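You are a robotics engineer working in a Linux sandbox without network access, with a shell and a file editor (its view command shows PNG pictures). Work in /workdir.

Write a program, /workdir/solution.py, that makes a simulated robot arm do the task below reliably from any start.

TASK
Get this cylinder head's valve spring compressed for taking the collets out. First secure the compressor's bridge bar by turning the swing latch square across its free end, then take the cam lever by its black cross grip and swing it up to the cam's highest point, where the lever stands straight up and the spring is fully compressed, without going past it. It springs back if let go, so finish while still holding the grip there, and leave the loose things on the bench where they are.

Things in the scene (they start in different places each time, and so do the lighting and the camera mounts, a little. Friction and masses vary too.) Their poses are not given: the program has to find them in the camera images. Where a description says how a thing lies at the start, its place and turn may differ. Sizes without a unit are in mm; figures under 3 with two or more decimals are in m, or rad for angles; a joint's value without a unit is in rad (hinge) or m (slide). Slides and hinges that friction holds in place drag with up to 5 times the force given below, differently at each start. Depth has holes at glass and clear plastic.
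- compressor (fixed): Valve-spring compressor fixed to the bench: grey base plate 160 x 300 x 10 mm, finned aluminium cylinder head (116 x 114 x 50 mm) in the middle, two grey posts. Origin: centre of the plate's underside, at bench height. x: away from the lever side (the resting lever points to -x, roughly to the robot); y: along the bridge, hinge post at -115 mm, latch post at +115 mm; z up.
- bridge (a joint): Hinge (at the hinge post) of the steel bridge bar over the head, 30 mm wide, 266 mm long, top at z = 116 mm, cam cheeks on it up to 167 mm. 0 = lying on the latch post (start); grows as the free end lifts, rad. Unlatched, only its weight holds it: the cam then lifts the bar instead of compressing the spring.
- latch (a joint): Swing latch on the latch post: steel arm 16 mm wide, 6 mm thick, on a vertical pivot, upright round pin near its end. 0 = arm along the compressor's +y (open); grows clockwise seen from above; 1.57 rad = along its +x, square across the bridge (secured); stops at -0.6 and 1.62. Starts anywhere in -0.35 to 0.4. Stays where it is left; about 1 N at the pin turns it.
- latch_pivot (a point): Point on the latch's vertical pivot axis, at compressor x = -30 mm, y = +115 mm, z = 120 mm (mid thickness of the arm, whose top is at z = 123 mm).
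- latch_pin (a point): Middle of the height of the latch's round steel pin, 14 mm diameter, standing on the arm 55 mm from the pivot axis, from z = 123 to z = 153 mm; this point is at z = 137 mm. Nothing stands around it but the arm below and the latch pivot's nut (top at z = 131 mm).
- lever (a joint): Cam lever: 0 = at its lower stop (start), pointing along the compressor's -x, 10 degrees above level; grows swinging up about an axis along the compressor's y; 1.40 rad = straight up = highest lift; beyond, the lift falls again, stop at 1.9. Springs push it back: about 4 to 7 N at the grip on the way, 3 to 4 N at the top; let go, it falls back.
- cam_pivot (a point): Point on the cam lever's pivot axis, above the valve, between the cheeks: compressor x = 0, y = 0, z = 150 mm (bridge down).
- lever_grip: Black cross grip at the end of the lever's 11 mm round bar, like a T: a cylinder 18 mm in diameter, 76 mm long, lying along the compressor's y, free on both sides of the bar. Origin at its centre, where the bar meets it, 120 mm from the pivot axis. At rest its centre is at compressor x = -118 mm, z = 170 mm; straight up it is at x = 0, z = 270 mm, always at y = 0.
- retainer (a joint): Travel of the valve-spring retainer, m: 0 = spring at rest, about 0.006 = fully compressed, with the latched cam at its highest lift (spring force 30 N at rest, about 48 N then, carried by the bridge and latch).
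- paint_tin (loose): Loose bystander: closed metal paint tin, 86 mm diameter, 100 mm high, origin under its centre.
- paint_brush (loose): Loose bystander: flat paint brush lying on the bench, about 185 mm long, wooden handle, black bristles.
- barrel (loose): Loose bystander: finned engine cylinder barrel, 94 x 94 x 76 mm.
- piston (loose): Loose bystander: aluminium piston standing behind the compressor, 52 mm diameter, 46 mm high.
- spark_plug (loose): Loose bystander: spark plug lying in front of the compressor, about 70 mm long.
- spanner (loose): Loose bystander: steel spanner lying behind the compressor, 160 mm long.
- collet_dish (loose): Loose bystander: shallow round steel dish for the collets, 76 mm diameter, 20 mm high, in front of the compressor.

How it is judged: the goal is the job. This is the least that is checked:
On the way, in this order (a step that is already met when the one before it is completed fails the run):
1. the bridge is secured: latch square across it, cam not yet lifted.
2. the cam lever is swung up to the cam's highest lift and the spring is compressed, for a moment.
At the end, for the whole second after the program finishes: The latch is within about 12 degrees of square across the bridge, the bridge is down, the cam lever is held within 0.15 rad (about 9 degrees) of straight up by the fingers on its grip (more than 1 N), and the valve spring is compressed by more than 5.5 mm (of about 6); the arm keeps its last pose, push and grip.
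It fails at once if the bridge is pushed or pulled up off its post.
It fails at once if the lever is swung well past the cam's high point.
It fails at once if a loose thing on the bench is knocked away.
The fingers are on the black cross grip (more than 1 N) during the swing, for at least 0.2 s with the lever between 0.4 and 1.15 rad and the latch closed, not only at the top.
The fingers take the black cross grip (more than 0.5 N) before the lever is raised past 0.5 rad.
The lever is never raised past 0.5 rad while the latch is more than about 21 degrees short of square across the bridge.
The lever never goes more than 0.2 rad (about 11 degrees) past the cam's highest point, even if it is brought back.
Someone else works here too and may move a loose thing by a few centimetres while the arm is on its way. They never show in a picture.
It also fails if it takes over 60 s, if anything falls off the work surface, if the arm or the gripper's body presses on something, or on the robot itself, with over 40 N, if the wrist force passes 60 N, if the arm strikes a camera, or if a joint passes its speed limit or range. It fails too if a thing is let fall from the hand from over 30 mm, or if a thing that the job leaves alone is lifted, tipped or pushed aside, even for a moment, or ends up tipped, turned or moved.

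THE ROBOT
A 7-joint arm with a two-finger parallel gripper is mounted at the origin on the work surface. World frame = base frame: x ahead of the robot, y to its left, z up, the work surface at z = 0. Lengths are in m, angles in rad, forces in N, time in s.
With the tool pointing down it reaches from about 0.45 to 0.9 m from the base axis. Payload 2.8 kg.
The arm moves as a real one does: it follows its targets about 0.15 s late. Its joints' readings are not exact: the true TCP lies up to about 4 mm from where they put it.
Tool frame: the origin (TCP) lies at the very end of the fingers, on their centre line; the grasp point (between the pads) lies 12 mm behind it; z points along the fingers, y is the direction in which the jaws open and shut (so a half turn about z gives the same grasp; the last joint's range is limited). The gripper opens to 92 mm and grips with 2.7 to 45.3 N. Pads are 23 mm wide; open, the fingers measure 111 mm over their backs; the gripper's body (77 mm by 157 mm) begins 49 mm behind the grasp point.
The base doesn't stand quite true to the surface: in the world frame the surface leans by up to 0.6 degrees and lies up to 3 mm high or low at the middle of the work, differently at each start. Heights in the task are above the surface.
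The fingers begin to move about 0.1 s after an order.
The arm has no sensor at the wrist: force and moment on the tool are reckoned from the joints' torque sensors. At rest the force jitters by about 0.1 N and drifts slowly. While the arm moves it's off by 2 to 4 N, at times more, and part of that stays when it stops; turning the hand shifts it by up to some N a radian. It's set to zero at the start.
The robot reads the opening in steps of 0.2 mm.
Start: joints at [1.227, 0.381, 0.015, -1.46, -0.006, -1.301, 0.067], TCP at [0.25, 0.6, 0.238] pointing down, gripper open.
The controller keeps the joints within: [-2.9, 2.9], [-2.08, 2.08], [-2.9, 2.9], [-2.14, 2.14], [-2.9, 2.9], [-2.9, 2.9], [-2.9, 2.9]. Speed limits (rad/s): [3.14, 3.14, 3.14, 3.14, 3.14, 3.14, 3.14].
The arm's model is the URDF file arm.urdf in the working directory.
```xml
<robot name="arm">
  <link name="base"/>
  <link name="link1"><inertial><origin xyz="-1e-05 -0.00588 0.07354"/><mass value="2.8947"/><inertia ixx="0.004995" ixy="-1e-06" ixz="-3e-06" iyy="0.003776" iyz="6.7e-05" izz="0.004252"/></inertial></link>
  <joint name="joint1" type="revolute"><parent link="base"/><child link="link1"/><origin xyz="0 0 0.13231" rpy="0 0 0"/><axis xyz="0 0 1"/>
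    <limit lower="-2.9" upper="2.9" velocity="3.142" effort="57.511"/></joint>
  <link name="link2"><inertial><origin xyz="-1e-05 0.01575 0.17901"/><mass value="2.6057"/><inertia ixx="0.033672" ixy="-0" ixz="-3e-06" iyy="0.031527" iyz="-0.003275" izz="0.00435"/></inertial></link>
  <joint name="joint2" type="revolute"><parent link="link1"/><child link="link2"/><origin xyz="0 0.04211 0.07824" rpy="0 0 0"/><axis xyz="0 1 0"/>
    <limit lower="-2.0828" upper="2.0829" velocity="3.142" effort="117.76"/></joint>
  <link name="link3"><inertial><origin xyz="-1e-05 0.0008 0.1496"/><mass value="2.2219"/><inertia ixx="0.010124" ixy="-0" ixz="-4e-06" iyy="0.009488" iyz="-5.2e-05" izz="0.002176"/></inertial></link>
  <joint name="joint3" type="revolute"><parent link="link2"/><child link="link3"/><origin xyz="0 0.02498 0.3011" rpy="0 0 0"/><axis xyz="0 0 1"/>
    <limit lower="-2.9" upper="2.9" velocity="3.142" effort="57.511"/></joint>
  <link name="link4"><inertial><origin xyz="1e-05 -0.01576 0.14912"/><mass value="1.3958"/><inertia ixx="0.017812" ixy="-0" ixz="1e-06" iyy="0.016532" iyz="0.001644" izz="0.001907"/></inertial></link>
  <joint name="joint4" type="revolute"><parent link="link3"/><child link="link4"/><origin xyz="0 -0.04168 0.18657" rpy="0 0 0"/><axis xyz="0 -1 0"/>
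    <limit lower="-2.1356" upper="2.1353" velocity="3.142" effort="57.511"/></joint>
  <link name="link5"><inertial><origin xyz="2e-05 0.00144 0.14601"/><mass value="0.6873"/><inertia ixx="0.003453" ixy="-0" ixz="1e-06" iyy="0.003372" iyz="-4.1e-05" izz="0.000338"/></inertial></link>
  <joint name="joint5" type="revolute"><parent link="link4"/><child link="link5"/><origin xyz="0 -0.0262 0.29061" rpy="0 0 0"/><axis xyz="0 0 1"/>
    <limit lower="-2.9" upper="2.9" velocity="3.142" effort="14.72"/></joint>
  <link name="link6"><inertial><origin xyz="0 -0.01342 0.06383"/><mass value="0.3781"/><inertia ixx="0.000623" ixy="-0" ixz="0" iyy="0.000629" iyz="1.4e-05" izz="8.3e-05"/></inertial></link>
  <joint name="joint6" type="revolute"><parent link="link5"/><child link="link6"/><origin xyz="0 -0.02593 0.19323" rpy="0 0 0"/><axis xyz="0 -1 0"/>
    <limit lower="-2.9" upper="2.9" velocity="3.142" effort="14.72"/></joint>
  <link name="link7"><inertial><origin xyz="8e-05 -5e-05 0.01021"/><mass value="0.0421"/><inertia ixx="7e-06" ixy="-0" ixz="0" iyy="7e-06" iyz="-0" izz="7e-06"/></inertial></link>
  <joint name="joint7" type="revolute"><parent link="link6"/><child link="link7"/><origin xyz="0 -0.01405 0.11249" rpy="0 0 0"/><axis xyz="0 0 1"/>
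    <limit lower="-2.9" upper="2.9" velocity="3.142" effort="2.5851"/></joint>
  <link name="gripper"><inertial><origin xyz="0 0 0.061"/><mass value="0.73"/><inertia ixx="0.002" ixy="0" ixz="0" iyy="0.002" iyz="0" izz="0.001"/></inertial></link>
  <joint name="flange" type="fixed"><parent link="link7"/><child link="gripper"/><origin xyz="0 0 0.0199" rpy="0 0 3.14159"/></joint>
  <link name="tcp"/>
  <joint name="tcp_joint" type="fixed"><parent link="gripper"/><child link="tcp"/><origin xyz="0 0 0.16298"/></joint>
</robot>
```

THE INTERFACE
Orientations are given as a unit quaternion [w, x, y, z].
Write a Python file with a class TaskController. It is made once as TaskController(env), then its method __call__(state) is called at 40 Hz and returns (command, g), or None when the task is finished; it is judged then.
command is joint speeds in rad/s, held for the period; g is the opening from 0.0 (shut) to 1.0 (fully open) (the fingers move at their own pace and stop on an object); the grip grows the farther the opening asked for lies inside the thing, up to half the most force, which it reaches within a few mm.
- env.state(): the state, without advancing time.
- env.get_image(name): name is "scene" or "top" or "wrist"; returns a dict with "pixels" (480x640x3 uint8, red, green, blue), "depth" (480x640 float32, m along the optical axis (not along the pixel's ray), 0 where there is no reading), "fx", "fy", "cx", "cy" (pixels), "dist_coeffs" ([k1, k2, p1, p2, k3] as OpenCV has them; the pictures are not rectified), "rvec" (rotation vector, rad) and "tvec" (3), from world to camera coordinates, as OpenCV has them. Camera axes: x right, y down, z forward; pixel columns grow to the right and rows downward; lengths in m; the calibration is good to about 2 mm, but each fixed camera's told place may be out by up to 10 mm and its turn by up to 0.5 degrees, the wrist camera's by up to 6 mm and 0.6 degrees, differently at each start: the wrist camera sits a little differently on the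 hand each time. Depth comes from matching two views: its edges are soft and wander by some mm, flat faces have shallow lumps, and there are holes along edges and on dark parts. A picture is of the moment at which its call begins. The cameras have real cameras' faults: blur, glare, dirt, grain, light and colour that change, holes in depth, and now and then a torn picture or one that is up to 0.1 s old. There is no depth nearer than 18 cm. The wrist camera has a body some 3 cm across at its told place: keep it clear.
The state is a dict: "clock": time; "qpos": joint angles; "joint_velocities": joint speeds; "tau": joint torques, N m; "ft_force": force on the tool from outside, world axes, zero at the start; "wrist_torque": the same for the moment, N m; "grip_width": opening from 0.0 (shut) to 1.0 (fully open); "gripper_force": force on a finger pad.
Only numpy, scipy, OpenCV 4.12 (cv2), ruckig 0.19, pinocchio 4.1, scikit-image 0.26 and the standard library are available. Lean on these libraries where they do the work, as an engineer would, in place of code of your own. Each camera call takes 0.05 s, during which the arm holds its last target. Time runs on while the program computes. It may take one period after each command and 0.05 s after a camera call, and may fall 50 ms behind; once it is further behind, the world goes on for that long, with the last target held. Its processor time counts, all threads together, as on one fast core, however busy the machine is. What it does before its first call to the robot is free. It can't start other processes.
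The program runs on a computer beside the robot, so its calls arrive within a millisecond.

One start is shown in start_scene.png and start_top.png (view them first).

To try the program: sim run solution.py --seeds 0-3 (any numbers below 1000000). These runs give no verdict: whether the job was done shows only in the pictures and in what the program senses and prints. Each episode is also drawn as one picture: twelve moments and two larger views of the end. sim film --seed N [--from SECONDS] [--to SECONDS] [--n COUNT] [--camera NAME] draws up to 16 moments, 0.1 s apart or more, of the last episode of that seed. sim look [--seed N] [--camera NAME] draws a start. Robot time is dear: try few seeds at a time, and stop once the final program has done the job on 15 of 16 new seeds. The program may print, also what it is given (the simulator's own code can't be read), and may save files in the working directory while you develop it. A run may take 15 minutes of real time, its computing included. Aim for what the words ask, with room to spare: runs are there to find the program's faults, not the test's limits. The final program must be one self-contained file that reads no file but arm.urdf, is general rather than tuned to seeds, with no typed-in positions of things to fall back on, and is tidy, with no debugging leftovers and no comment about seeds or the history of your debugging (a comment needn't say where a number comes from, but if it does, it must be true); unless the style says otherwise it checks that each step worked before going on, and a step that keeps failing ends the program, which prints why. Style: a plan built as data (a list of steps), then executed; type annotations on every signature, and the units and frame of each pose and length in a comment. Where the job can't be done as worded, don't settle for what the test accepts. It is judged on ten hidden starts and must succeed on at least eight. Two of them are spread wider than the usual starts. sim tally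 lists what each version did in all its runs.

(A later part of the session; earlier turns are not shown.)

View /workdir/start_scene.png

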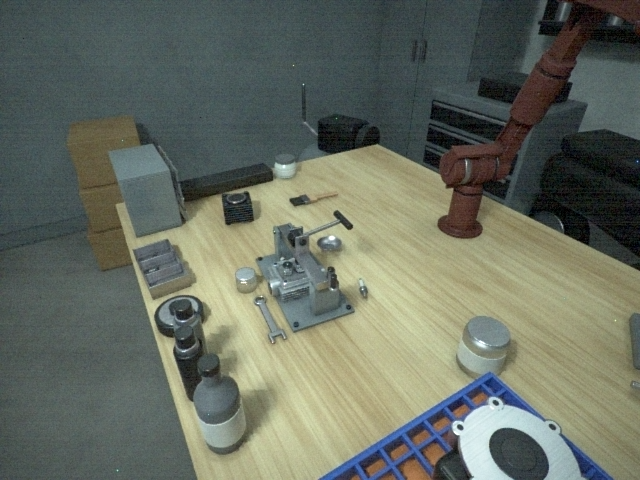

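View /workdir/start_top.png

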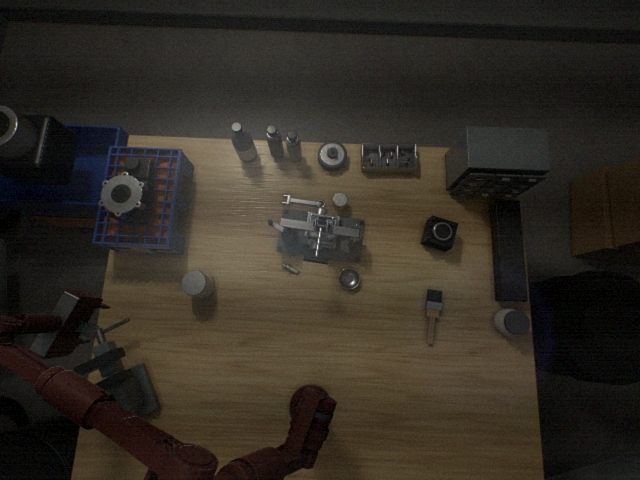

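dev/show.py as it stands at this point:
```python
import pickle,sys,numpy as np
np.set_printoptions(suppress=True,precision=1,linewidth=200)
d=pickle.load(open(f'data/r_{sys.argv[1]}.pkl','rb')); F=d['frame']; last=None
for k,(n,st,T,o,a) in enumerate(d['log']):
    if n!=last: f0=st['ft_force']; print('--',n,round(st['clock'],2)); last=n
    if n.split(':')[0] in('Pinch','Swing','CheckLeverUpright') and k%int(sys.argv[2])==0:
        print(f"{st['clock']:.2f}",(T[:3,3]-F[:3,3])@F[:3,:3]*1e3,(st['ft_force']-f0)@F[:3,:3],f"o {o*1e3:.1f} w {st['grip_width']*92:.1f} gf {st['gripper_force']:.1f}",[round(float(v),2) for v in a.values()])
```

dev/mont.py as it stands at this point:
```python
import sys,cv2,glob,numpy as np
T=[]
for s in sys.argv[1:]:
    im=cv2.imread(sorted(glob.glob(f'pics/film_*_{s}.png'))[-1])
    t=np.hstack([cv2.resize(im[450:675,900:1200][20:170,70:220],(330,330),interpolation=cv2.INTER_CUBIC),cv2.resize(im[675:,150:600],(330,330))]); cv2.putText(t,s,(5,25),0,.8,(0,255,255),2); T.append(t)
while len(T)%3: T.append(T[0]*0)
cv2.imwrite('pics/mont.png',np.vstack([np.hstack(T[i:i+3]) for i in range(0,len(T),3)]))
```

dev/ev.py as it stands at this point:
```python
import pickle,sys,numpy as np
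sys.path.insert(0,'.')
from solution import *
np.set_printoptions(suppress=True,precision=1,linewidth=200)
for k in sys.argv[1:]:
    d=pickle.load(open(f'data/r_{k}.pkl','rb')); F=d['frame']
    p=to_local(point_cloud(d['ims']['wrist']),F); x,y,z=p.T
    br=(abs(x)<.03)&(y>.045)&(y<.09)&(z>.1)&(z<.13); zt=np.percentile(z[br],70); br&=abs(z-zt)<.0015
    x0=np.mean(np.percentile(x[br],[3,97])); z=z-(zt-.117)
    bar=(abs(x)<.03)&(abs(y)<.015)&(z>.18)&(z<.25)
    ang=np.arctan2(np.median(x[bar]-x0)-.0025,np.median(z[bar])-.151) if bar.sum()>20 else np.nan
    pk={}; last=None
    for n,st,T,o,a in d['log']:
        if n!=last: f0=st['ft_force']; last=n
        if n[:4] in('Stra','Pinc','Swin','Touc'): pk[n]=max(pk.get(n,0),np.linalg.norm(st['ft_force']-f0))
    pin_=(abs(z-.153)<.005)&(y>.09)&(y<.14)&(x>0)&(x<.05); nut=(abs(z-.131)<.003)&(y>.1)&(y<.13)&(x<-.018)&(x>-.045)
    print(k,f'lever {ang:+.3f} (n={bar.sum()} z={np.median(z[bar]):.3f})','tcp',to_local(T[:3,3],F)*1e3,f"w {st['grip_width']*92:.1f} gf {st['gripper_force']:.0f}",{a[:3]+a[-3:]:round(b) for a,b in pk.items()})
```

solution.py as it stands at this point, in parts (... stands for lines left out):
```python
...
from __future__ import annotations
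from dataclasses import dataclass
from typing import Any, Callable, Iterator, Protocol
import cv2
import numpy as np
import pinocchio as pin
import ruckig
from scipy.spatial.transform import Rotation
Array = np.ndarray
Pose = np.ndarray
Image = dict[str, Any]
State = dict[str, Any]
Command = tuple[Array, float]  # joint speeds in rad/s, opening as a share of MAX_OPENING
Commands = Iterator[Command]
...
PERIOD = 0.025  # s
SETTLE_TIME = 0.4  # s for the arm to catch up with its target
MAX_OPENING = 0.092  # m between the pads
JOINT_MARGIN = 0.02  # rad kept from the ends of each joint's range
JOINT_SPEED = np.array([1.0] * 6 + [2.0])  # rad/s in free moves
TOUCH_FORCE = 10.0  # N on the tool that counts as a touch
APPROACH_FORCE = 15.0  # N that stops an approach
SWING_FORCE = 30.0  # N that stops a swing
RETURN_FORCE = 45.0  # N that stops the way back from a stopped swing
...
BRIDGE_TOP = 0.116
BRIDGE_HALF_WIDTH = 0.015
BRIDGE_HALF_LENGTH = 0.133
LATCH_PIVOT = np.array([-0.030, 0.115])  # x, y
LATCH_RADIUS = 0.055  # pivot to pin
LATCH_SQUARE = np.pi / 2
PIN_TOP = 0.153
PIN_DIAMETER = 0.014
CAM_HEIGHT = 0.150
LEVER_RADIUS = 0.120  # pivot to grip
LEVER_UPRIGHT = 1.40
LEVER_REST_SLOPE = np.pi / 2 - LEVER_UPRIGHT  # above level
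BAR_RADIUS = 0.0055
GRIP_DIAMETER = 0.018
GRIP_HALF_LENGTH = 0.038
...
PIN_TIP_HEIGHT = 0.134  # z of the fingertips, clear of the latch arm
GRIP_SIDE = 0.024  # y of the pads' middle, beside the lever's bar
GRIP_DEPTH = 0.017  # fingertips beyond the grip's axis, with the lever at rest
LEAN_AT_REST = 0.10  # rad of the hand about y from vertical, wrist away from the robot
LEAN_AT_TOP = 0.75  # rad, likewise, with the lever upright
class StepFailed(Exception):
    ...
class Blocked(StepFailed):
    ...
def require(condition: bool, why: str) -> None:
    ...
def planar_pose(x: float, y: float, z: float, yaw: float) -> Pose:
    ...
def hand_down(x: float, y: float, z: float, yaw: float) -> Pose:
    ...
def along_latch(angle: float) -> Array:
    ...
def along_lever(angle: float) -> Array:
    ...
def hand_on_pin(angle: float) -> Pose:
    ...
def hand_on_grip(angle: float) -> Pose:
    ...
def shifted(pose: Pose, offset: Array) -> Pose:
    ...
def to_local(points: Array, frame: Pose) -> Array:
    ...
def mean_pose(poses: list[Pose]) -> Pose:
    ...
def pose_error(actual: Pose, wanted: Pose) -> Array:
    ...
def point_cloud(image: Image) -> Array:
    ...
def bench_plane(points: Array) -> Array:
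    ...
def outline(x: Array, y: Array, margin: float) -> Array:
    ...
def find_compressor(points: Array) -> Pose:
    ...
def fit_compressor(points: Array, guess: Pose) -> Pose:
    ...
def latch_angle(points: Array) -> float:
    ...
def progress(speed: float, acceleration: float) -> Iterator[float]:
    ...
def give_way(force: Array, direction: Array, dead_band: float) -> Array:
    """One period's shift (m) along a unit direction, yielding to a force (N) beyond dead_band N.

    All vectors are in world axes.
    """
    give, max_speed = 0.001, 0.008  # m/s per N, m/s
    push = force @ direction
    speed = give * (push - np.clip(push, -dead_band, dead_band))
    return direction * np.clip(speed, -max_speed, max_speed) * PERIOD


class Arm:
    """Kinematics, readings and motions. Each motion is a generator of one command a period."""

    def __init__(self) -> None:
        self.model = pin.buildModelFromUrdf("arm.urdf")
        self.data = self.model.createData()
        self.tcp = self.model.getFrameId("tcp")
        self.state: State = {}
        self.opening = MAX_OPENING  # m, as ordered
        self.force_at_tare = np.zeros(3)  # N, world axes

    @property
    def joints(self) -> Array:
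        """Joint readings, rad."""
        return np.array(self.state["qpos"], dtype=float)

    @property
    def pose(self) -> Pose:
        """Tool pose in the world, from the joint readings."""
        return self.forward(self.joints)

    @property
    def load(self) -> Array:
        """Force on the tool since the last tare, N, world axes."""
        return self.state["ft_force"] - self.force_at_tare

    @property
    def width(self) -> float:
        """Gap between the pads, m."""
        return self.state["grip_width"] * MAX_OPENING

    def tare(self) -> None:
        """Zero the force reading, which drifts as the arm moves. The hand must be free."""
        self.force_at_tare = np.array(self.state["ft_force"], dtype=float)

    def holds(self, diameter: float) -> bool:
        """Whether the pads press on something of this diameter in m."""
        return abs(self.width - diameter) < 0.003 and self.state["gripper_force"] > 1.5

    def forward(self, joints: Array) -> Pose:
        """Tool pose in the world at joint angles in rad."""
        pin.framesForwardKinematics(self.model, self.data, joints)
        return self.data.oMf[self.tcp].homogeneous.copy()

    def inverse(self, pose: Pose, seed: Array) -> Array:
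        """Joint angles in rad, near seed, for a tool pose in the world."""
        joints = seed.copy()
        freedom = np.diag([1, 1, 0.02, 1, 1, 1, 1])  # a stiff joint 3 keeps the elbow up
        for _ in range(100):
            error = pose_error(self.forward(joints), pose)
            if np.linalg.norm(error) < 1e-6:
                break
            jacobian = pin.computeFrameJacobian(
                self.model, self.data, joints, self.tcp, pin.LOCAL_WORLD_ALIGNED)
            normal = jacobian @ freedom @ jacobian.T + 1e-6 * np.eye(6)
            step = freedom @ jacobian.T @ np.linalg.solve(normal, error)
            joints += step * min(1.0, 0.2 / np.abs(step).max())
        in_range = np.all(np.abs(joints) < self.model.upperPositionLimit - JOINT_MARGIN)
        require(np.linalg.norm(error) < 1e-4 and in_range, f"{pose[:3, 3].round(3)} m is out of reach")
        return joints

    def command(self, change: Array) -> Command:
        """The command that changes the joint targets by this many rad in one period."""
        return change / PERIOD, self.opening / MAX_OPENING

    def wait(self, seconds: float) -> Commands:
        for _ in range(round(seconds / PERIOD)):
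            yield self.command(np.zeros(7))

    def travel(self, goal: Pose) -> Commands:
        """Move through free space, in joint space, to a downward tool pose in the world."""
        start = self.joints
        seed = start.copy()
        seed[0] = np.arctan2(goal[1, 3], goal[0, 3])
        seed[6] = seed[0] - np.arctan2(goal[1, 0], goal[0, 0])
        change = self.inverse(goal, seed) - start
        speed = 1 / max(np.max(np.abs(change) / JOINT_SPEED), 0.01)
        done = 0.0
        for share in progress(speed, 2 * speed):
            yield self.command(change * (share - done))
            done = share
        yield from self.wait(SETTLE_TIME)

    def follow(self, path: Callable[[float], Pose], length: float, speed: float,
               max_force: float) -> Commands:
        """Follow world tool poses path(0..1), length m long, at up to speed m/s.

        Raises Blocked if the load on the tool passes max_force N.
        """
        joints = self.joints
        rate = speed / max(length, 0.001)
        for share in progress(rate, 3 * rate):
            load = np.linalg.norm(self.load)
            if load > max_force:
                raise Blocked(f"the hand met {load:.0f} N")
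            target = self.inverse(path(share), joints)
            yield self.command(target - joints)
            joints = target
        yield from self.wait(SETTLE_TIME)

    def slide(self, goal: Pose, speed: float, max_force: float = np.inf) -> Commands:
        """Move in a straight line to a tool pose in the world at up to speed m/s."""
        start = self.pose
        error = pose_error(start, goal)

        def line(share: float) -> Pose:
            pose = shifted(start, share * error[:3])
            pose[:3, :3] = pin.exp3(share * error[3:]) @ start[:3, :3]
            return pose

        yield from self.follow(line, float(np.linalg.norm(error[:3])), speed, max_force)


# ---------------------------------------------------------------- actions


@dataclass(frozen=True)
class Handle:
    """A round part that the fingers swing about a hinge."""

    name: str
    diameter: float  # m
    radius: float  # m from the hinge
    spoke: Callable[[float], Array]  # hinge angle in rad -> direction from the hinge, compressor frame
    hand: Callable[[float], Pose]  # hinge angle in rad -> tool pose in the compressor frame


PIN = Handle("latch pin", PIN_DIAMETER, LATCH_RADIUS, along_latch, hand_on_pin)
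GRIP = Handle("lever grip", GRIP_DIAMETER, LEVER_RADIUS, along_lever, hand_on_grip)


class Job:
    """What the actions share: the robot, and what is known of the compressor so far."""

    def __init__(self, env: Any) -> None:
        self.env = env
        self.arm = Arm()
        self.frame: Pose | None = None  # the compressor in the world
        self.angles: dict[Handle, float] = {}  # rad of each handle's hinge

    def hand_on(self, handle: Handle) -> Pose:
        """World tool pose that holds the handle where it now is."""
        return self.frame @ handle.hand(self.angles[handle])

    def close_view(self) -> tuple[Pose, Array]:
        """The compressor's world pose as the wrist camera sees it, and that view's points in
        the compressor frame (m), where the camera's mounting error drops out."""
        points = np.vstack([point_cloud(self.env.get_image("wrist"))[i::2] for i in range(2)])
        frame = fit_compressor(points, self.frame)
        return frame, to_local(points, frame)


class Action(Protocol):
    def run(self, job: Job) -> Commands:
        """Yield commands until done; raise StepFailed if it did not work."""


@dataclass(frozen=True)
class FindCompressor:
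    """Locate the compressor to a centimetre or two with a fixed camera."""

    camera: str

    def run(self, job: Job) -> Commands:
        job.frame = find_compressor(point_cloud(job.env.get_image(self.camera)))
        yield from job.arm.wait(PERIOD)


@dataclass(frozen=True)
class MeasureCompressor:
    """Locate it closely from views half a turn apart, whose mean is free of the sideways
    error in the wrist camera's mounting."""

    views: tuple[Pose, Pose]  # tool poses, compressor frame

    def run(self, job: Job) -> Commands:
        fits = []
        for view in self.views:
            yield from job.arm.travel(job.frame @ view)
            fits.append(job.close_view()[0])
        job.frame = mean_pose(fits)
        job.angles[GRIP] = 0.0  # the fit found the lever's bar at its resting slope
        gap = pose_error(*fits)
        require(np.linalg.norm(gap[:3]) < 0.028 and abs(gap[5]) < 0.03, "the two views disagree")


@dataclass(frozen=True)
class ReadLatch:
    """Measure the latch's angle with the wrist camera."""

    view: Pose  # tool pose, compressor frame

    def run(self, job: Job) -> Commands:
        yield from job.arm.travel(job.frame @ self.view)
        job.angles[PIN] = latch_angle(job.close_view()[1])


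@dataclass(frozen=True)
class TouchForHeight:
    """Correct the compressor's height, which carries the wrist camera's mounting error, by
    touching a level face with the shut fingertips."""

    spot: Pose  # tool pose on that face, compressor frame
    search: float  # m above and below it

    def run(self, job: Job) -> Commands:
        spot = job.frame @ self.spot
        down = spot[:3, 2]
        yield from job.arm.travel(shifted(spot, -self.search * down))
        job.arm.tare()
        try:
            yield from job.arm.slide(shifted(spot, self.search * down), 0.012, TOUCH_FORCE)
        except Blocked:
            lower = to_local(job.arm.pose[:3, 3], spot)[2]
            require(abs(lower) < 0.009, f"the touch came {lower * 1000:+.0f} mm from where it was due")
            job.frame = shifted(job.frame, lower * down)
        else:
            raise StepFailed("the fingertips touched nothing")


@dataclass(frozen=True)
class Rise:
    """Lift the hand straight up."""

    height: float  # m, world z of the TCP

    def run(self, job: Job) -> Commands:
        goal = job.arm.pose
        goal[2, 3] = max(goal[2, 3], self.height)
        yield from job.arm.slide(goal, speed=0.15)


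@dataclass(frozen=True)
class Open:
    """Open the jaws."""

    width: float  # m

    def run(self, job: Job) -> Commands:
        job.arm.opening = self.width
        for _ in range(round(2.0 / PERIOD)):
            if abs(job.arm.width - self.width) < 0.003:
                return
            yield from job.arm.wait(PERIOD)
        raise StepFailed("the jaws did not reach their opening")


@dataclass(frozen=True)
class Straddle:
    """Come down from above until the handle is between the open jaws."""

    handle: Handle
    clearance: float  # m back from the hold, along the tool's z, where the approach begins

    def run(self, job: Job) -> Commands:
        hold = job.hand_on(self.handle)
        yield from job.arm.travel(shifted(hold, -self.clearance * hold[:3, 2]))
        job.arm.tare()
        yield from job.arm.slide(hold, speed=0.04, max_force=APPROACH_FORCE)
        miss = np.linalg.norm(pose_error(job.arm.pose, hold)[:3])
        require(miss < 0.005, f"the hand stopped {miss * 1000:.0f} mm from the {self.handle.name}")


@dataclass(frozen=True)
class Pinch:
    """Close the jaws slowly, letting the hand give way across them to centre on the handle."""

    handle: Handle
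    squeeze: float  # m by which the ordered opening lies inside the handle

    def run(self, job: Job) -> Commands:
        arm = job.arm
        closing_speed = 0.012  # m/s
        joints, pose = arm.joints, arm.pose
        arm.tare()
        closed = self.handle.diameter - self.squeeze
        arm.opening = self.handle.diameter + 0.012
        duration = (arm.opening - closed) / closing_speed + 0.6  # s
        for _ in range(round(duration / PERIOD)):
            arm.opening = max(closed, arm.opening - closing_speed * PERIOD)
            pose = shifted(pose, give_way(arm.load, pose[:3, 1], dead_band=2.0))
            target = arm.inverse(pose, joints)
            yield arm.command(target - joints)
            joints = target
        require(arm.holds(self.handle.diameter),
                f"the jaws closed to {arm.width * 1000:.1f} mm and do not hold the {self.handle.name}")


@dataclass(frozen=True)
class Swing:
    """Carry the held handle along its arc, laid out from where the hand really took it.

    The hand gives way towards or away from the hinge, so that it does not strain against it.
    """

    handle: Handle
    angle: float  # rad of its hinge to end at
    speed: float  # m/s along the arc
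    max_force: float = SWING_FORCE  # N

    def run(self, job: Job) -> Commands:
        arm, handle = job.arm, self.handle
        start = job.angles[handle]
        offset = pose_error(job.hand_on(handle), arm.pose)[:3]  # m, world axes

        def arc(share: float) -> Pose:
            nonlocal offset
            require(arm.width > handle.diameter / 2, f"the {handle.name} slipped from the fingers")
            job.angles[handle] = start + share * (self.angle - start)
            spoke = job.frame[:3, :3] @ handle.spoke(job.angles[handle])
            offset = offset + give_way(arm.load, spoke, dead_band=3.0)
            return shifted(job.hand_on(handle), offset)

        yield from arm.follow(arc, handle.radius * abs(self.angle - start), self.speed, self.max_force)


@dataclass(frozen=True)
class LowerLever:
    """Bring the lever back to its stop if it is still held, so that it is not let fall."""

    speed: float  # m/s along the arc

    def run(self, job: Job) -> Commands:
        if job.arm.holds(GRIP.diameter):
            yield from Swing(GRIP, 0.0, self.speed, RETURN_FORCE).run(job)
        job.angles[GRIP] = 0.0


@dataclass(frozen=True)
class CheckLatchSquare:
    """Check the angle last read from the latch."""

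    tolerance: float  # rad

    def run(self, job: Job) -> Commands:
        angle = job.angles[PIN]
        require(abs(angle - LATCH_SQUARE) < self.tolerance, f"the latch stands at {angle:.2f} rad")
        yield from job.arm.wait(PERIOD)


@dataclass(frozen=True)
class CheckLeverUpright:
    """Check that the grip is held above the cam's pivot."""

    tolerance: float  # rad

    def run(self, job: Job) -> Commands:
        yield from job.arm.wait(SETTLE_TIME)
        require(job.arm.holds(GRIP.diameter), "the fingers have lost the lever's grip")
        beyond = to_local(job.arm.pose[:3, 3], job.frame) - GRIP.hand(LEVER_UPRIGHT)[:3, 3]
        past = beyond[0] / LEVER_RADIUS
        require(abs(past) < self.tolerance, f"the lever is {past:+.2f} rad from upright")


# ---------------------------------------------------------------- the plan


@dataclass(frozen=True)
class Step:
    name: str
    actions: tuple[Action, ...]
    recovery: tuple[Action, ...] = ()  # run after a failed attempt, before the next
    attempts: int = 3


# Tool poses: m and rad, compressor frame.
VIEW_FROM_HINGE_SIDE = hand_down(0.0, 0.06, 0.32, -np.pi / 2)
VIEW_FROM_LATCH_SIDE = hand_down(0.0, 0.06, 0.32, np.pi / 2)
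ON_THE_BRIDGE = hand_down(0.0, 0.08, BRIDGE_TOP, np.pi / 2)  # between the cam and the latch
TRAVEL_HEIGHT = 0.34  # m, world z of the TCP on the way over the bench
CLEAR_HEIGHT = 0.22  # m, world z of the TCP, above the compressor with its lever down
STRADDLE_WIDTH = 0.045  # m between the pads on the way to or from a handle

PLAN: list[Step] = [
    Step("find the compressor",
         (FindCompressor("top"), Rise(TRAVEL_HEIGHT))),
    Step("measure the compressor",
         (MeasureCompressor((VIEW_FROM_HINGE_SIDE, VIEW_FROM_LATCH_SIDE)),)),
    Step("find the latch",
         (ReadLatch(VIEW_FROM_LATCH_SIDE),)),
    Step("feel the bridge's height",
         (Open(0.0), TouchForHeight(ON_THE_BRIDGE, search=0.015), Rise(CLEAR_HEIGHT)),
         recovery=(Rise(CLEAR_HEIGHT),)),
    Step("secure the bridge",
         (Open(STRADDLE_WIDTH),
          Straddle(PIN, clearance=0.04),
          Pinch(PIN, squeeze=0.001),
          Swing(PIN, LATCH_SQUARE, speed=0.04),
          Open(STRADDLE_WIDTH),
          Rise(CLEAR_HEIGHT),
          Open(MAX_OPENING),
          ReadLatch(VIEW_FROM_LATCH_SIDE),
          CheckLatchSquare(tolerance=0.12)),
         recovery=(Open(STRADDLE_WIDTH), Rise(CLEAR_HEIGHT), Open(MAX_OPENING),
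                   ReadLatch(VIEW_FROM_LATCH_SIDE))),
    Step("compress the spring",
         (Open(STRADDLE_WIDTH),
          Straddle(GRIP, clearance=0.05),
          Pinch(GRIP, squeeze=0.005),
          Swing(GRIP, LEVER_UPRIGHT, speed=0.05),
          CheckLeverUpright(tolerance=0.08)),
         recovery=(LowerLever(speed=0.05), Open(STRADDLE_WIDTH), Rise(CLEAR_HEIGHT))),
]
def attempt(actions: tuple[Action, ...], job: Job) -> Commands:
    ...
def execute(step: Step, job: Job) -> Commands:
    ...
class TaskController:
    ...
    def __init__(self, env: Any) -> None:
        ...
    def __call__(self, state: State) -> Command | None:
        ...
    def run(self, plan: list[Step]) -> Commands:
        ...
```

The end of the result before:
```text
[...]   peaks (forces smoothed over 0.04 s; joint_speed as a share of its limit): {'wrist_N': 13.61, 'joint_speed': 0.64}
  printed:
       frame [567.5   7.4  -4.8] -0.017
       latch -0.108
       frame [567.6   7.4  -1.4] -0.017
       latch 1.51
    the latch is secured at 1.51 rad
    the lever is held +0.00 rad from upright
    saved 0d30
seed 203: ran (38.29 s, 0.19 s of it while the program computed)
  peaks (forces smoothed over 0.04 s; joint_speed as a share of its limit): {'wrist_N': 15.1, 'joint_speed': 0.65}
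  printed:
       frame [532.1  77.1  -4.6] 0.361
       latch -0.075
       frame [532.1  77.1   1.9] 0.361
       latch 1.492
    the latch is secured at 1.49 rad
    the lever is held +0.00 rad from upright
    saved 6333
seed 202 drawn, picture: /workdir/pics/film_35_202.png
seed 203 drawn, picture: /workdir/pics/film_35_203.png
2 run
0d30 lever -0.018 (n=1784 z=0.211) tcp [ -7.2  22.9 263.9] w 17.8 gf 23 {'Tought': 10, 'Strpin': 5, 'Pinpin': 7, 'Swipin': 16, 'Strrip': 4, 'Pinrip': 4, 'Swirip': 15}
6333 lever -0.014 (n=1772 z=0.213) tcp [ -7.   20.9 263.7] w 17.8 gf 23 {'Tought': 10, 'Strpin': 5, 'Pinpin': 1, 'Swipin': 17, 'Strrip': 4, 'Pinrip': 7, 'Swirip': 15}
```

```bash
cd /workdir; python - <<'E'
s=open('solution.py').read()
def rep(a,b):
    global s
    assert s.count(a)==1,a
    s=s.replace(a,b)
rep('''    The hand gives way towards or away from the hinge, so that it does not strain against it.
    The hinge's drag holds the springy arm back along the arc; a last push makes up that lag.
''','''    While it grips, the hand gives way towards or away from the hinge, so as not to strain against
    it. The hinge's drag holds the springy arm back along the arc; a last push makes up that lag.
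''')
rep('''        outward = 0.0  # m given way, away from the hinge
''','''        outward = 0.0  # m given way, away from the hinge
        gripping = arm.opening < handle.diameter
''')
rep('''            outward += give_way(arm.load @ spoke, dead_band=3.0)
''','''            if gripping:
                outward += give_way(arm.load @ spoke, dead_band=3.0)
''')
rep('''    """Carry the held handle along''','''    """Carry the handle along''')
rep('''          Swing(PIN, LATCH_SQUARE, speed=0.04),
''','''          Jaws(PIN_DIAMETER + PIN_PLAY),
          Swing(PIN, LATCH_SQUARE + PIN_PLAY / 2 / LATCH_RADIUS, speed=0.04),
''')
rep('''
PLAN: list''','''PIN_PLAY = 0.002  # m of slack between the pads, which push the pin round without twisting it

PLAN: list''')
rep("Set the gap between the empty jaws.","Set the gap between the pads.")
rep('''            if abs(job.arm.width - self.width) < 0.003:''','''            if abs(job.arm.width - self.width) < 0.001:''')
open('solution.py','w').write(s)
E
awk 'length>100{print FNR": "length}' solution.py
cat solution.py dev/tail.py > dev/dbg.py; sim run dev/dbg.py --seeds 202-203 | tee out.txt | grep -v done;  K=$(grep saved out.txt | awk '{print $2}'); python dev/ev.py $K;  for k in $K; do python dev/show.py $k 14 | sed -n '/Swing:latch/,/Rise/p'; done; python - $K <<'E'
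import pickle,sys
for k in sys.argv[1:]:
    L=pickle.load(open(f'data/r_{k}.pkl','rb'))['log']
    print([(round(b[3]*1e3,1),round(b[1]['grip_width']*92,1)) for a,b in zip(L,L[1:]) if a[0]!=b[0] and a[0] in('Straddle:latch pin','Straddle:lever grip','TouchForHeight','ReadLatch','Swing:latch pin')])
E
```

```text
seed 202: ran (39.1 s, 0.07 s of it while the program computed)
  peaks (forces smoothed over 0.04 s; joint_speed as a share of its limit): {'wrist_N': 12.5, 'joint_speed': 0.64}
  printed:
       frame [567.5   7.4  -4.8] -0.017
       latch -0.108
       frame [567.6   7.4  -1.4] -0.017
       latch 1.578
    the latch is secured at 1.58 rad
    the lever is held +0.00 rad from upright
    saved 0373
seed 203: ran (38.74 s, 0.19 s of it while the program computed)
  peaks (forces smoothed over 0.04 s; joint_speed as a share of its limit): {'wrist_N': 15.05, 'joint_speed': 0.65}
  printed:
       frame [532.1  77.1  -4.6] 0.361
       latch -0.075
       frame [532.1  77.1   1.9] 0.361
       latch 1.569
    the latch is secured at 1.57 rad
    the lever is held +0.00 rad from upright
    saved 80ae
seed 202 drawn, picture: /workdir/pics/film_37_202.png
seed 203 drawn, picture: /workdir/pics/film_37_203.png
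2 run
0373 lever -0.017 (n=1792 z=0.212) tcp [ -7.2  22.7 263.9] w 17.8 gf 23 {'Tought': 9, 'Strpin': 5, 'Pinpin': 6, 'Swipin': 11, 'Strrip': 3, 'Pinrip': 4, 'Swirip': 16}
80ae lever -0.012 (n=1735 z=0.213) tcp [ -7.   20.9 263.8] w 17.8 gf 23 {'Tought': 10, 'Strpin': 5, 'Pinpin': 1, 'Swipin': 12, 'Strrip': 5, 'Pinrip': 7, 'Swirip': 16}
-- Swing:latch pin 17.95
18.27 [-36.1 173.5 133.3] [-3.1 -1.3  1.5] o 16.0 w 16.0 gf 1.6 [0.0, -0.02]
18.62 [-25.9 173.3 132.8] [-6.  -0.8  1. ] o 16.0 w 16.0 gf 2.1 [0.0, 0.23]
18.98 [-14.6 170.7 132.5] [-4.5  1.8  1.2] o 16.0 w 16.0 gf 2.1 [0.0, 0.49]
19.32 [ -2.  165.  132.3] [-3.3  3.1 -0.1] o 16.0 w 16.0 gf 2.2 [0.0, 0.74]
19.68 [  8.4 156.8 132.2] [-3.1  5.2 -1. ] o 16.0 w 16.0 gf 2.3 [0.0, 1.0]
20.02 [ 15.6 147.5 132.1] [-1.1  5.5 -2.1] o 16.0 w 16.0 gf 2.3 [0.0, 1.25]
20.38 [ 21.5 135.6 132.2] [ 0.7  5.6 -3.2] o 16.0 w 16.0 gf 2.4 [0.0, 1.5]
20.73 [ 24.1 125.3 132.4] [ 3.6  7.5 -4.8] o 16.0 w 16.0 gf 2.7 [0.0, 1.59]
21.07 [ 24.2 124.2 132.4] [ 4.2  7.  -4.7] o 16.0 w 16.0 gf 2.6 [0.0, 1.59]
21.43 [ 24.4 123.7 132.4] [ 4.5  7.1 -4.9] o 16.0 w 16.0 gf 2.7 [0.0, 1.59]
21.77 [ 26.  116.9 132.4] [ 4.8  6.3 -5.8] o 16.0 w 16.0 gf 2.6 [0.0, 1.59]
22.12 [ 26.3 114.5 132.5] [ 5.   6.4 -6.3] o 16.0 w 16.0 gf 2.4 [0.0, 1.59]
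-- Jaws 22.27
-- Rise 22.6
-- Swing:latch pin 17.57
17.69 [-34.9 173.5 133.9] [ 0.3 -0.2 -0.1] o 16.0 w 16.0 gf 0.1 [0.0, -0.07]
18.04 [-33.  173.7 132.8] [-5.3 -0.   2.6] o 16.0 w 16.0 gf 2.2 [0.0, 0.12]
18.39 [-19.6 172.5 132.5] [-6.4  0.9  1.7] o 16.0 w 16.0 gf 2.1 [0.0, 0.38]
18.74 [ -8.7 168.6 132.1] [-6.7  0.3  1.6] o 16.0 w 16.0 gf 1.9 [0.0, 0.63]
19.09 [  2.8 162.1 131.8] [-7.4  2.2  0.3] o 16.0 w 16.0 gf 2.0 [0.0, 0.89]
19.44 [ 12.2 153.  131.7] [-3.7  5.3 -0.7] o 16.0 w 16.0 gf 2.3 [0.0, 1.14]
19.79 [ 18.3 143.2 131.7] [-1.7  7.9 -1.1] o 16.0 w 16.0 gf 2.4 [0.0, 1.39]
20.14 [ 23.1 131.3 131.8] [-0.5  7.3 -2.6] o 16.0 w 16.0 gf 2.6 [0.0, 1.58]
20.49 [ 23.9 127.4 131.9] [ 1.4  9.8 -3.5] o 16.0 w 16.0 gf 2.7 [0.0, 1.59]
20.84 [ 23.9 127.4 131.9] [ 1.4  9.9 -3.7] o 16.0 w 16.0 gf 2.7 [0.0, 1.59]
21.19 [ 24.7 123.2 132.4] [ 3.4  9.3 -3.5] o 16.0 w 16.0 gf 2.9 [0.0, 1.59]
21.54 [ 25.  114.8 133.1] [ 2.8  8.7 -1.6] o 16.0 w 16.0 gf 2.5 [0.0, 1.59]
21.89 [ 24.9 114.1 133.2] [ 2.5  8.3 -1.3] o 16.0 w 16.0 gf 2.4 [0.0, 1.59]
-- Jaws 21.92
-- Rise 22.24
[(0.0, 92.0), (0.0, 0.5), (25.7, 45.0), (45.0, 16.0), (92.0, 92.0), (29.7, 45.0)]
[(0.0, 92.0), (0.0, 0.5), (25.7, 45.0), (45.0, 16.0), (92.0, 92.0), (29.7, 45.0)]
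```

```bash
cd /workdir; sed -i 's/if abs(job.arm.width - self.width) < 0.001:/if abs(job.arm.width - self.width) < 0.002:/' solution.py; md5sum solution.py; sim run solution.py --seeds 300-307 > f3.txt; grep -v "done: \|printed\|drawn" f3.txt; python dev/mont.py 30{0..7}
```

View /workdir/pics/mont.png

```text
ffc4874c18666d1e1acc7085e9eb558e  solution.py
seed 300: ran (38.38 s, 0.12 s of it while the program computed)
  peaks (forces smoothed over 0.04 s; joint_speed as a share of its limit): {'wrist_N': 16.72, 'joint_speed': 0.64}
    the latch is secured at 1.59 rad
    the lever is held +0.00 rad from upright
seed 301: ran (38.17 s, 0.09 s of it while the program computed)
  peaks (forces smoothed over 0.04 s; joint_speed as a share of its limit): {'wrist_N': 13.68, 'joint_speed': 0.65}
    the latch is secured at 1.60 rad
    the lever is held +0.00 rad from upright
seed 302: ran (38.85 s, 0.2 s of it while the program computed)
  peaks (forces smoothed over 0.04 s; joint_speed as a share of its limit): {'wrist_N': 14.71, 'joint_speed': 0.65}
    the latch is secured at 1.62 rad
    the lever is held +0.00 rad from upright
seed 303: ran (37.88 s, 0.23 s of it while the program computed)
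  peaks (forces smoothed over 0.04 s; joint_speed as a share of its limit): {'wrist_N': 13.6, 'joint_speed': 0.65}
    the latch is secured at 1.62 rad
    the lever is held +0.00 rad from upright
seed 304: ran (38.41 s, 0.11 s of it while the program computed)
  peaks (forces smoothed over 0.04 s; joint_speed as a share of its limit): {'wrist_N': 13.65, 'joint_speed': 0.64}
    the latch is secured at 1.59 rad
    the lever is held +0.00 rad from upright
seed 305: ran (39.31 s, 0.16 s of it while the program computed)
  peaks (forces smoothed over 0.04 s; joint_speed as a share of its limit): {'wrist_N': 13.33, 'joint_speed': 0.65}
    the latch is secured at 1.56 rad
    the lever is held -0.00 rad from upright
seed 306: ran (38.18 s, 0.15 s of it while the program computed)
  peaks (forces smoothed over 0.04 s; joint_speed as a share of its limit): {'wrist_N': 13.5, 'joint_speed': 0.64}
    the latch is secured at 1.59 rad
    the lever is held +0.00 rad from upright
seed 307: ran (38.4 s, 0.12 s of it while the program computed)
  peaks (forces smoothed over 0.04 s; joint_speed as a share of its limit): {'wrist_N': 13.49, 'joint_speed': 0.64}
    the latch is secured at 1.61 rad
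    the lever is held -0.00 rad from upright
8 run
```

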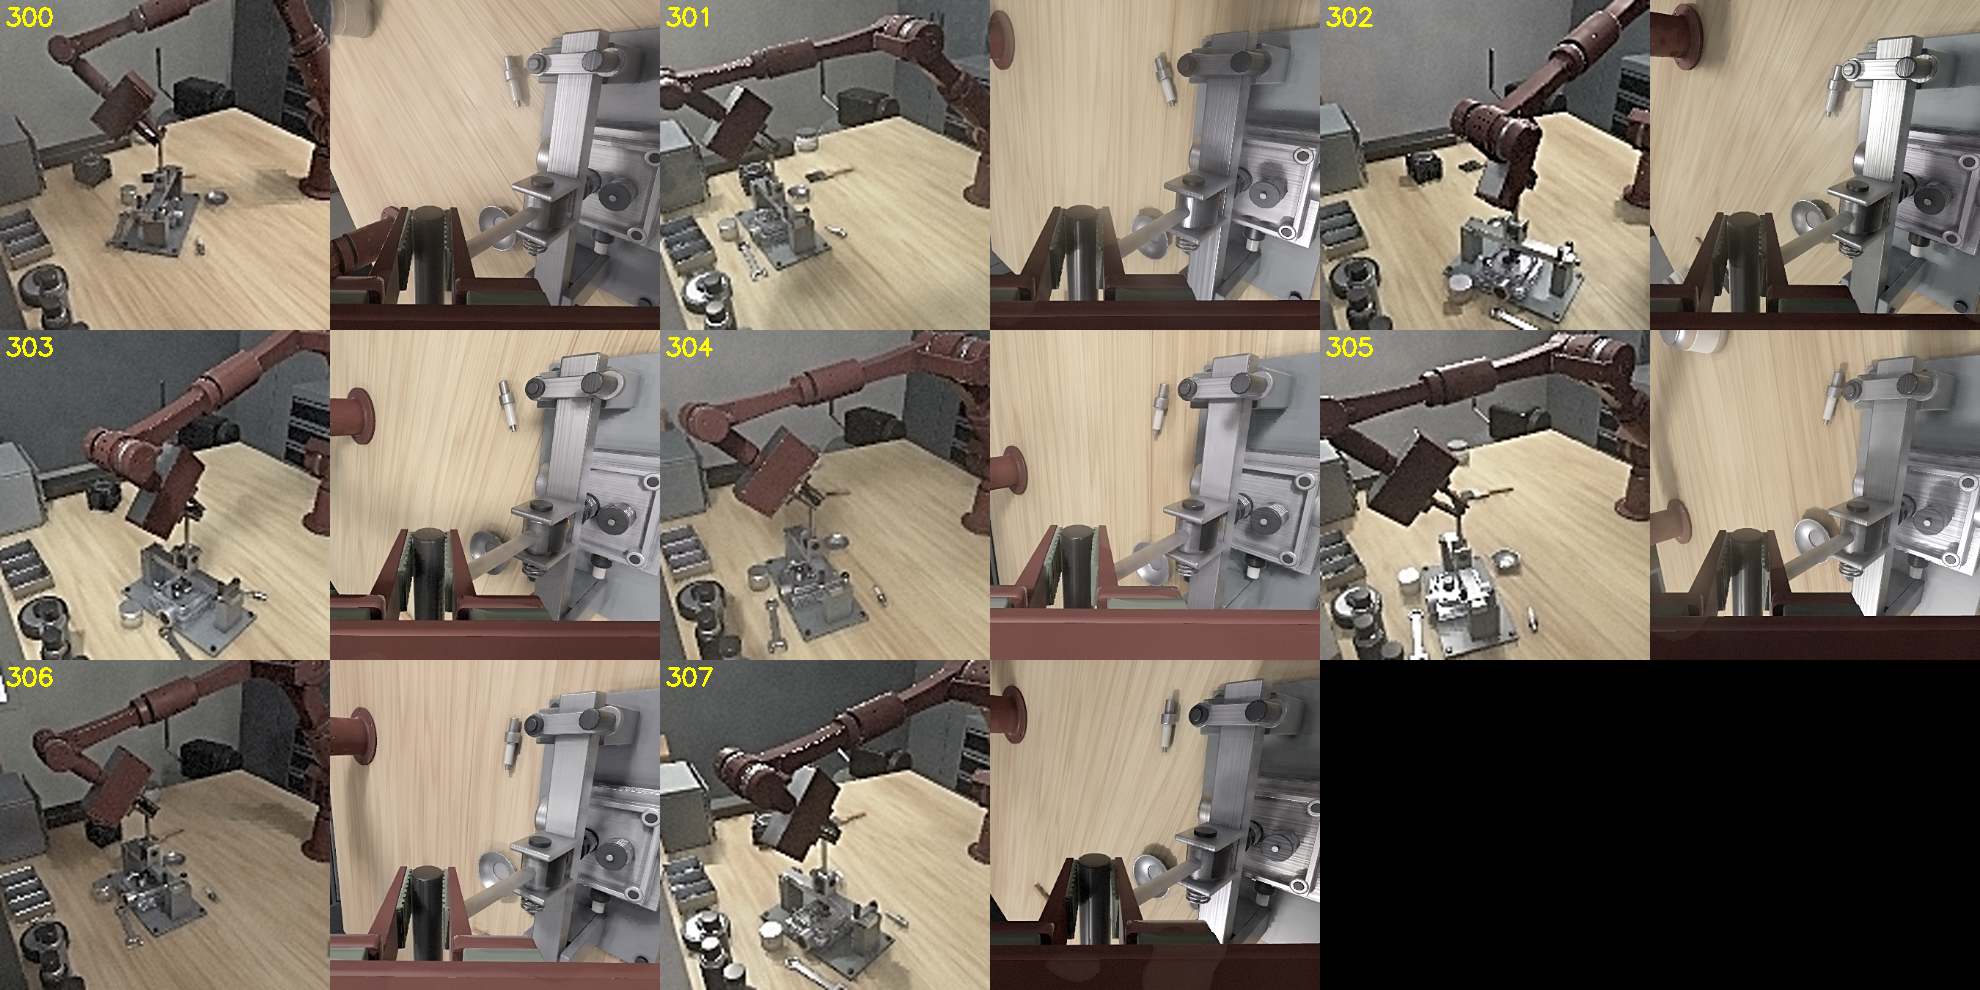

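```bash
cd /workdir; sim run solution.py --seeds 308-315 > f4.txt; grep -v "done: \|printed\|drawn" f4.txt; python dev/mont.py 308 309 31{0..5}; sim tally; md5sum solution.py; python - <<'E'
import ast
t=ast.parse(open('solution.py').read())
print([f.name for f in ast.walk(t) if isinstance(f,ast.FunctionDef) and (f.returns is None or any(a.annotation is None and a.arg!='self' for a in f.args.args))])
E
grep -n -i "seed\|debug\|pickle" solution.py; sed -n '/^class Swing/,/^class LowerLever/p;/^# Tool poses/,/^def attempt/p' solution.py
```

View /workdir/pics/mont.png

```text
seed 308: ran (39.03 s, 0.11 s of it while the program computed)
  peaks (forces smoothed over 0.04 s; joint_speed as a share of its limit): {'wrist_N': 13.68, 'joint_speed': 0.64}
    the latch is secured at 1.60 rad
    the lever is held +0.00 rad from upright
seed 309: ran (39.66 s, 0.13 s of it while the program computed)
  peaks (forces smoothed over 0.04 s; joint_speed as a share of its limit): {'wrist_N': 14.66, 'joint_speed': 0.64}
    the latch is secured at 1.61 rad
    the lever is held +0.00 rad from upright
seed 310: ran (38.53 s, 0.06 s of it while the program computed)
  peaks (forces smoothed over 0.04 s; joint_speed as a share of its limit): {'wrist_N': 12.44, 'joint_speed': 0.65}
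    the latch is secured at 1.57 rad
    the lever is held +0.00 rad from upright
seed 311: ran (38.91 s, 0.13 s of it while the program computed)
  peaks (forces smoothed over 0.04 s; joint_speed as a share of its limit): {'wrist_N': 13.95, 'joint_speed': 0.65}
    the latch is secured at 1.58 rad
    the lever is held +0.00 rad from upright
seed 312: ran (38.82 s, 0.12 s of it while the program computed)
  peaks (forces smoothed over 0.04 s; joint_speed as a share of its limit): {'wrist_N': 11.95, 'joint_speed': 0.65}
    the latch is secured at 1.60 rad
    the lever is held +0.00 rad from upright
seed 313: ran (38.68 s, 0.13 s of it while the program computed)
  peaks (forces smoothed over 0.04 s; joint_speed as a share of its limit): {'wrist_N': 13.8, 'joint_speed': 0.65}
    the latch is secured at 1.60 rad
    the lever is held -0.00 rad from upright
seed 314: ran (39.02 s, 0.14 s of it while the program computed)
  peaks (forces smoothed over 0.04 s; joint_speed as a share of its limit): {'wrist_N': 14.0, 'joint_speed': 0.65}
    the latch is secured at 1.60 rad
    the lever is held +0.00 rad from upright
seed 315: ran (37.63 s, 0.15 s of it while the program computed)
  peaks (forces smoothed over 0.04 s; joint_speed as a share of its limit): {'wrist_N': 14.79, 'joint_speed': 0.64}
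    the latch is secured at 1.60 rad
    the lever is held +0.00 rad from upright
8 run
versions 1-2: 7 runs
version 3, dev/dbg.py: 1 runs, on seeds 1; peak wrist force 24 N, highest fall 0 mm, largest shift of a thing to be left alone 0 mm
version 4, dev/dbg.py: 2 runs, on seeds 1-2; peak wrist force 33 N, highest fall 0 mm, largest shift of a thing to be left alone 0 mm
version 5, dev/dbg.py: 2 runs, on seeds 1-2; peak wrist force 24 N, highest fall 0 mm, largest shift of a thing to be left alone 0 mm
version 6, dev/dbg.py: 3 runs, on seeds 2-4; peak wrist force 13 N, highest fall 0 mm, largest shift of a thing to be left alone 0 mm
version 7, dev/fault.py: 1 runs, on seeds 5; peak wrist force 16 N, highest fall 0 mm, largest shift of a thing to be left alone 0 mm
version 8, solution.py: 6 runs, on seeds 100-105; peak wrist force 15 N, highest fall 0 mm, largest shift of a thing to be left alone 0 mm
version 9, dev/dbg.py: 1 runs, on seeds 103; peak wrist force 12 N, highest fall 0 mm, largest shift of a thing to be left alone 0 mm
version 10, solution.py: 8 runs, on seeds 200-207; peak wrist force 17 N, highest fall 0 mm, largest shift of a thing to be left alone 0 mm
version 11, dev/dbg.py: 2 runs, on seeds 202-203; peak wrist force 15 N, highest fall 0 mm, largest shift of a thing to be left alone 0 mm
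version 12, dev/dbg.py: 2 runs, on seeds 202-203; peak wrist force 15 N, highest fall 0 mm, largest shift of a thing to be left alone 0 mm
version 13, dev/dbg.py: 2 runs, on seeds 202-203; peak wrist force 15 N, highest fall 0 mm, largest shift of a thing to be left alone 0 mm
version 14, solution.py as it stands: 16 runs, on seeds 300-315; peak wrist force 17 N, highest fall 0 mm, largest shift of a thing to be left alone 0 mm
ffc4874c18666d1e1acc7085e9eb558e  solution.py
[]
331:    def inverse(self, pose: Pose, seed: Array) -> Array:
332:        """Joint angles in rad, near seed, for a tool pose in the world."""
333:        joints = seed.copy()
360:        seed = start.copy()
361:        seed[0] = np.arctan2(goal[1, 3], goal[0, 3])
362:        seed[6] = seed[0] - np.arctan2(goal[1, 0], goal[0, 0])
363:        change = self.inverse(goal, seed) - start
class Swing:
    """Carry the handle along its arc, laid out from where the hand really took it.

    While it grips, the hand gives way towards or away from the hinge, so as not to strain against
    it. The hinge's drag holds the springy arm back along the arc; a last push makes up that lag.
    """

    handle: Handle
    angle: float  # rad of its hinge to end at
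    speed: float  # m/s along the arc
    max_force: float = SWING_FORCE  # N

    def run(self, job: Job) -> Commands:
        arm, handle = job.arm, self.handle
        start = job.angles[handle]
        offset = pose_error(job.hand_on(handle), arm.pose)[:3]  # m, world axes
        outward = 0.0  # m given way, away from the hinge
        gripping = arm.opening < handle.diameter

        def arc(share: float) -> Pose:
            nonlocal outward
            require(arm.width > handle.diameter / 2, f"the {handle.name} slipped from the fingers")
            job.angles[handle] = start + share * (self.angle - start)
            spoke = job.spoke(handle)
            if gripping:
                outward += give_way(arm.load @ spoke, dead_band=3.0)
            return shifted(job.hand_on(handle), offset + outward * spoke)

        length = handle.radius * abs(self.angle - start)  # m
        yield from arm.follow(arc, length, self.speed, self.max_force)

        lag = pose_error(arm.pose, job.hand_on(handle))[:3] + offset  # m, world axes
        lag -= job.spoke(handle) * (lag @ job.spoke(handle))
        yield from arm.slide(shifted(arm.pose, lag), self.speed, self.max_force)


@dataclass(frozen=True)
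class LowerLever:
# Tool poses: m and rad, compressor frame.
VIEW_FROM_HINGE_SIDE = hand_down(0.0, 0.06, 0.32, -np.pi / 2)
VIEW_FROM_LATCH_SIDE = hand_down(0.0, 0.06, 0.32, np.pi / 2)
ON_THE_BRIDGE = hand_down(0.0, 0.08, BRIDGE_TOP, np.pi / 2)  # between the cam and the latch
TRAVEL_HEIGHT = 0.34  # m, world z of the TCP on the way over the bench
CLEAR_HEIGHT = 0.22  # m, world z of the TCP, above the compressor with its lever down
STRADDLE_WIDTH = 0.045  # m between the pads on the way to or from a handle
PIN_PLAY = 0.002  # m of slack between the pads, which push the pin round without twisting it

PLAN: list[Step] = [
    Step("find the compressor",
         (FindCompressor("top"), Rise(TRAVEL_HEIGHT))),
    Step("measure the compressor",
         (MeasureCompressor((VIEW_FROM_HINGE_SIDE, VIEW_FROM_LATCH_SIDE)),)),
    Step("find the latch",
         (ReadLatch(VIEW_FROM_LATCH_SIDE),)),
    Step("feel the bridge's height",
         (Jaws(0.0), TouchForHeight(ON_THE_BRIDGE, search=0.015), Rise(CLEAR_HEIGHT)),
         recovery=(Rise(CLEAR_HEIGHT),)),
    Step("secure the bridge",
         (Jaws(STRADDLE_WIDTH),
          Straddle(PIN, clearance=0.04),
          Pinch(PIN, squeeze=0.001),
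          Jaws(PIN_DIAMETER + PIN_PLAY),
          Swing(PIN, LATCH_SQUARE + PIN_PLAY / 2 / LATCH_RADIUS, speed=0.04),
          Jaws(STRADDLE_WIDTH),
          Rise(CLEAR_HEIGHT),
          Jaws(MAX_OPENING),
          ReadLatch(VIEW_FROM_LATCH_SIDE),
          CheckLatchSquare(tolerance=0.12)),
         recovery=(Jaws(STRADDLE_WIDTH), Rise(CLEAR_HEIGHT), Jaws(MAX_OPENING),
                   ReadLatch(VIEW_FROM_LATCH_SIDE))),
    Step("compress the spring",
         (Jaws(STRADDLE_WIDTH),
          Straddle(GRIP, clearance=0.05),
          Pinch(GRIP, squeeze=0.005),
          Swing(GRIP, LEVER_UPRIGHT, speed=0.05),
          CheckLeverUpright(tolerance=0.08)),
         recovery=(LowerLever(speed=0.05), Jaws(STRADDLE_WIDTH), Rise(CLEAR_HEIGHT))),
]


def attempt(actions: tuple[Action, ...], job: Job) -> Commands:
```

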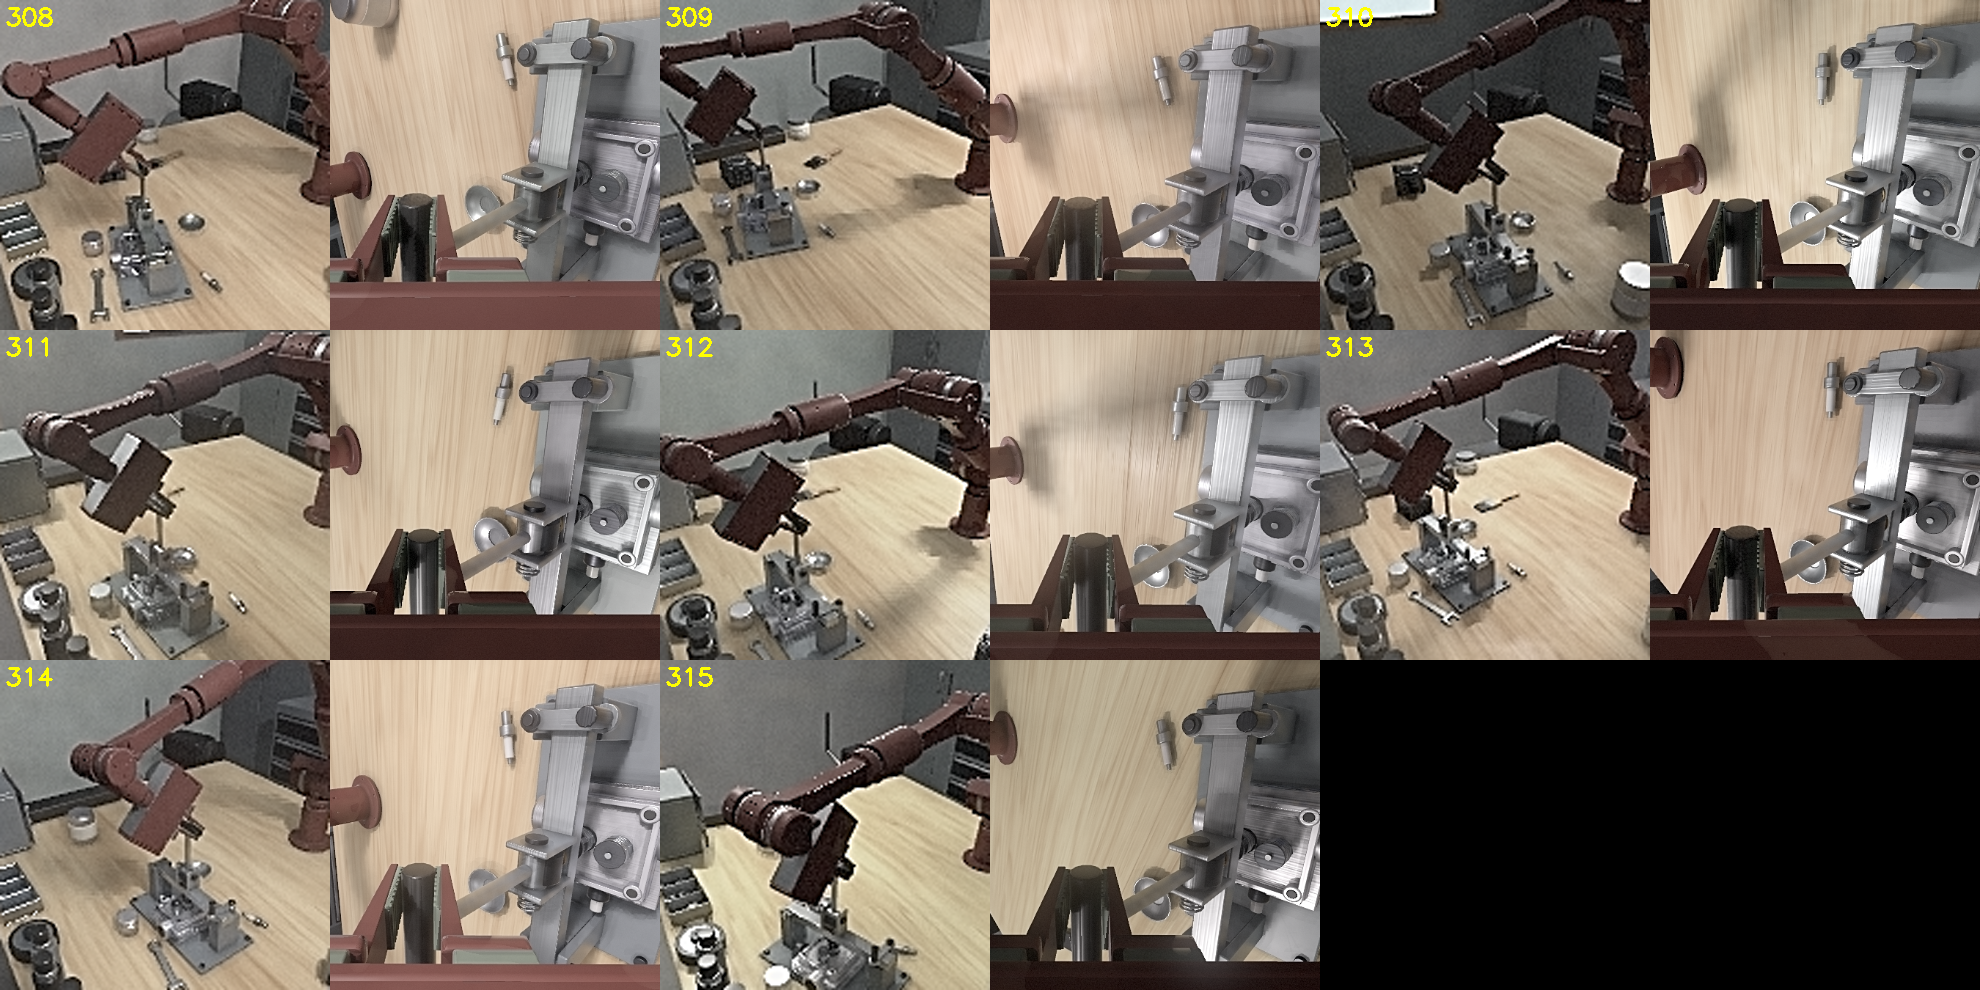

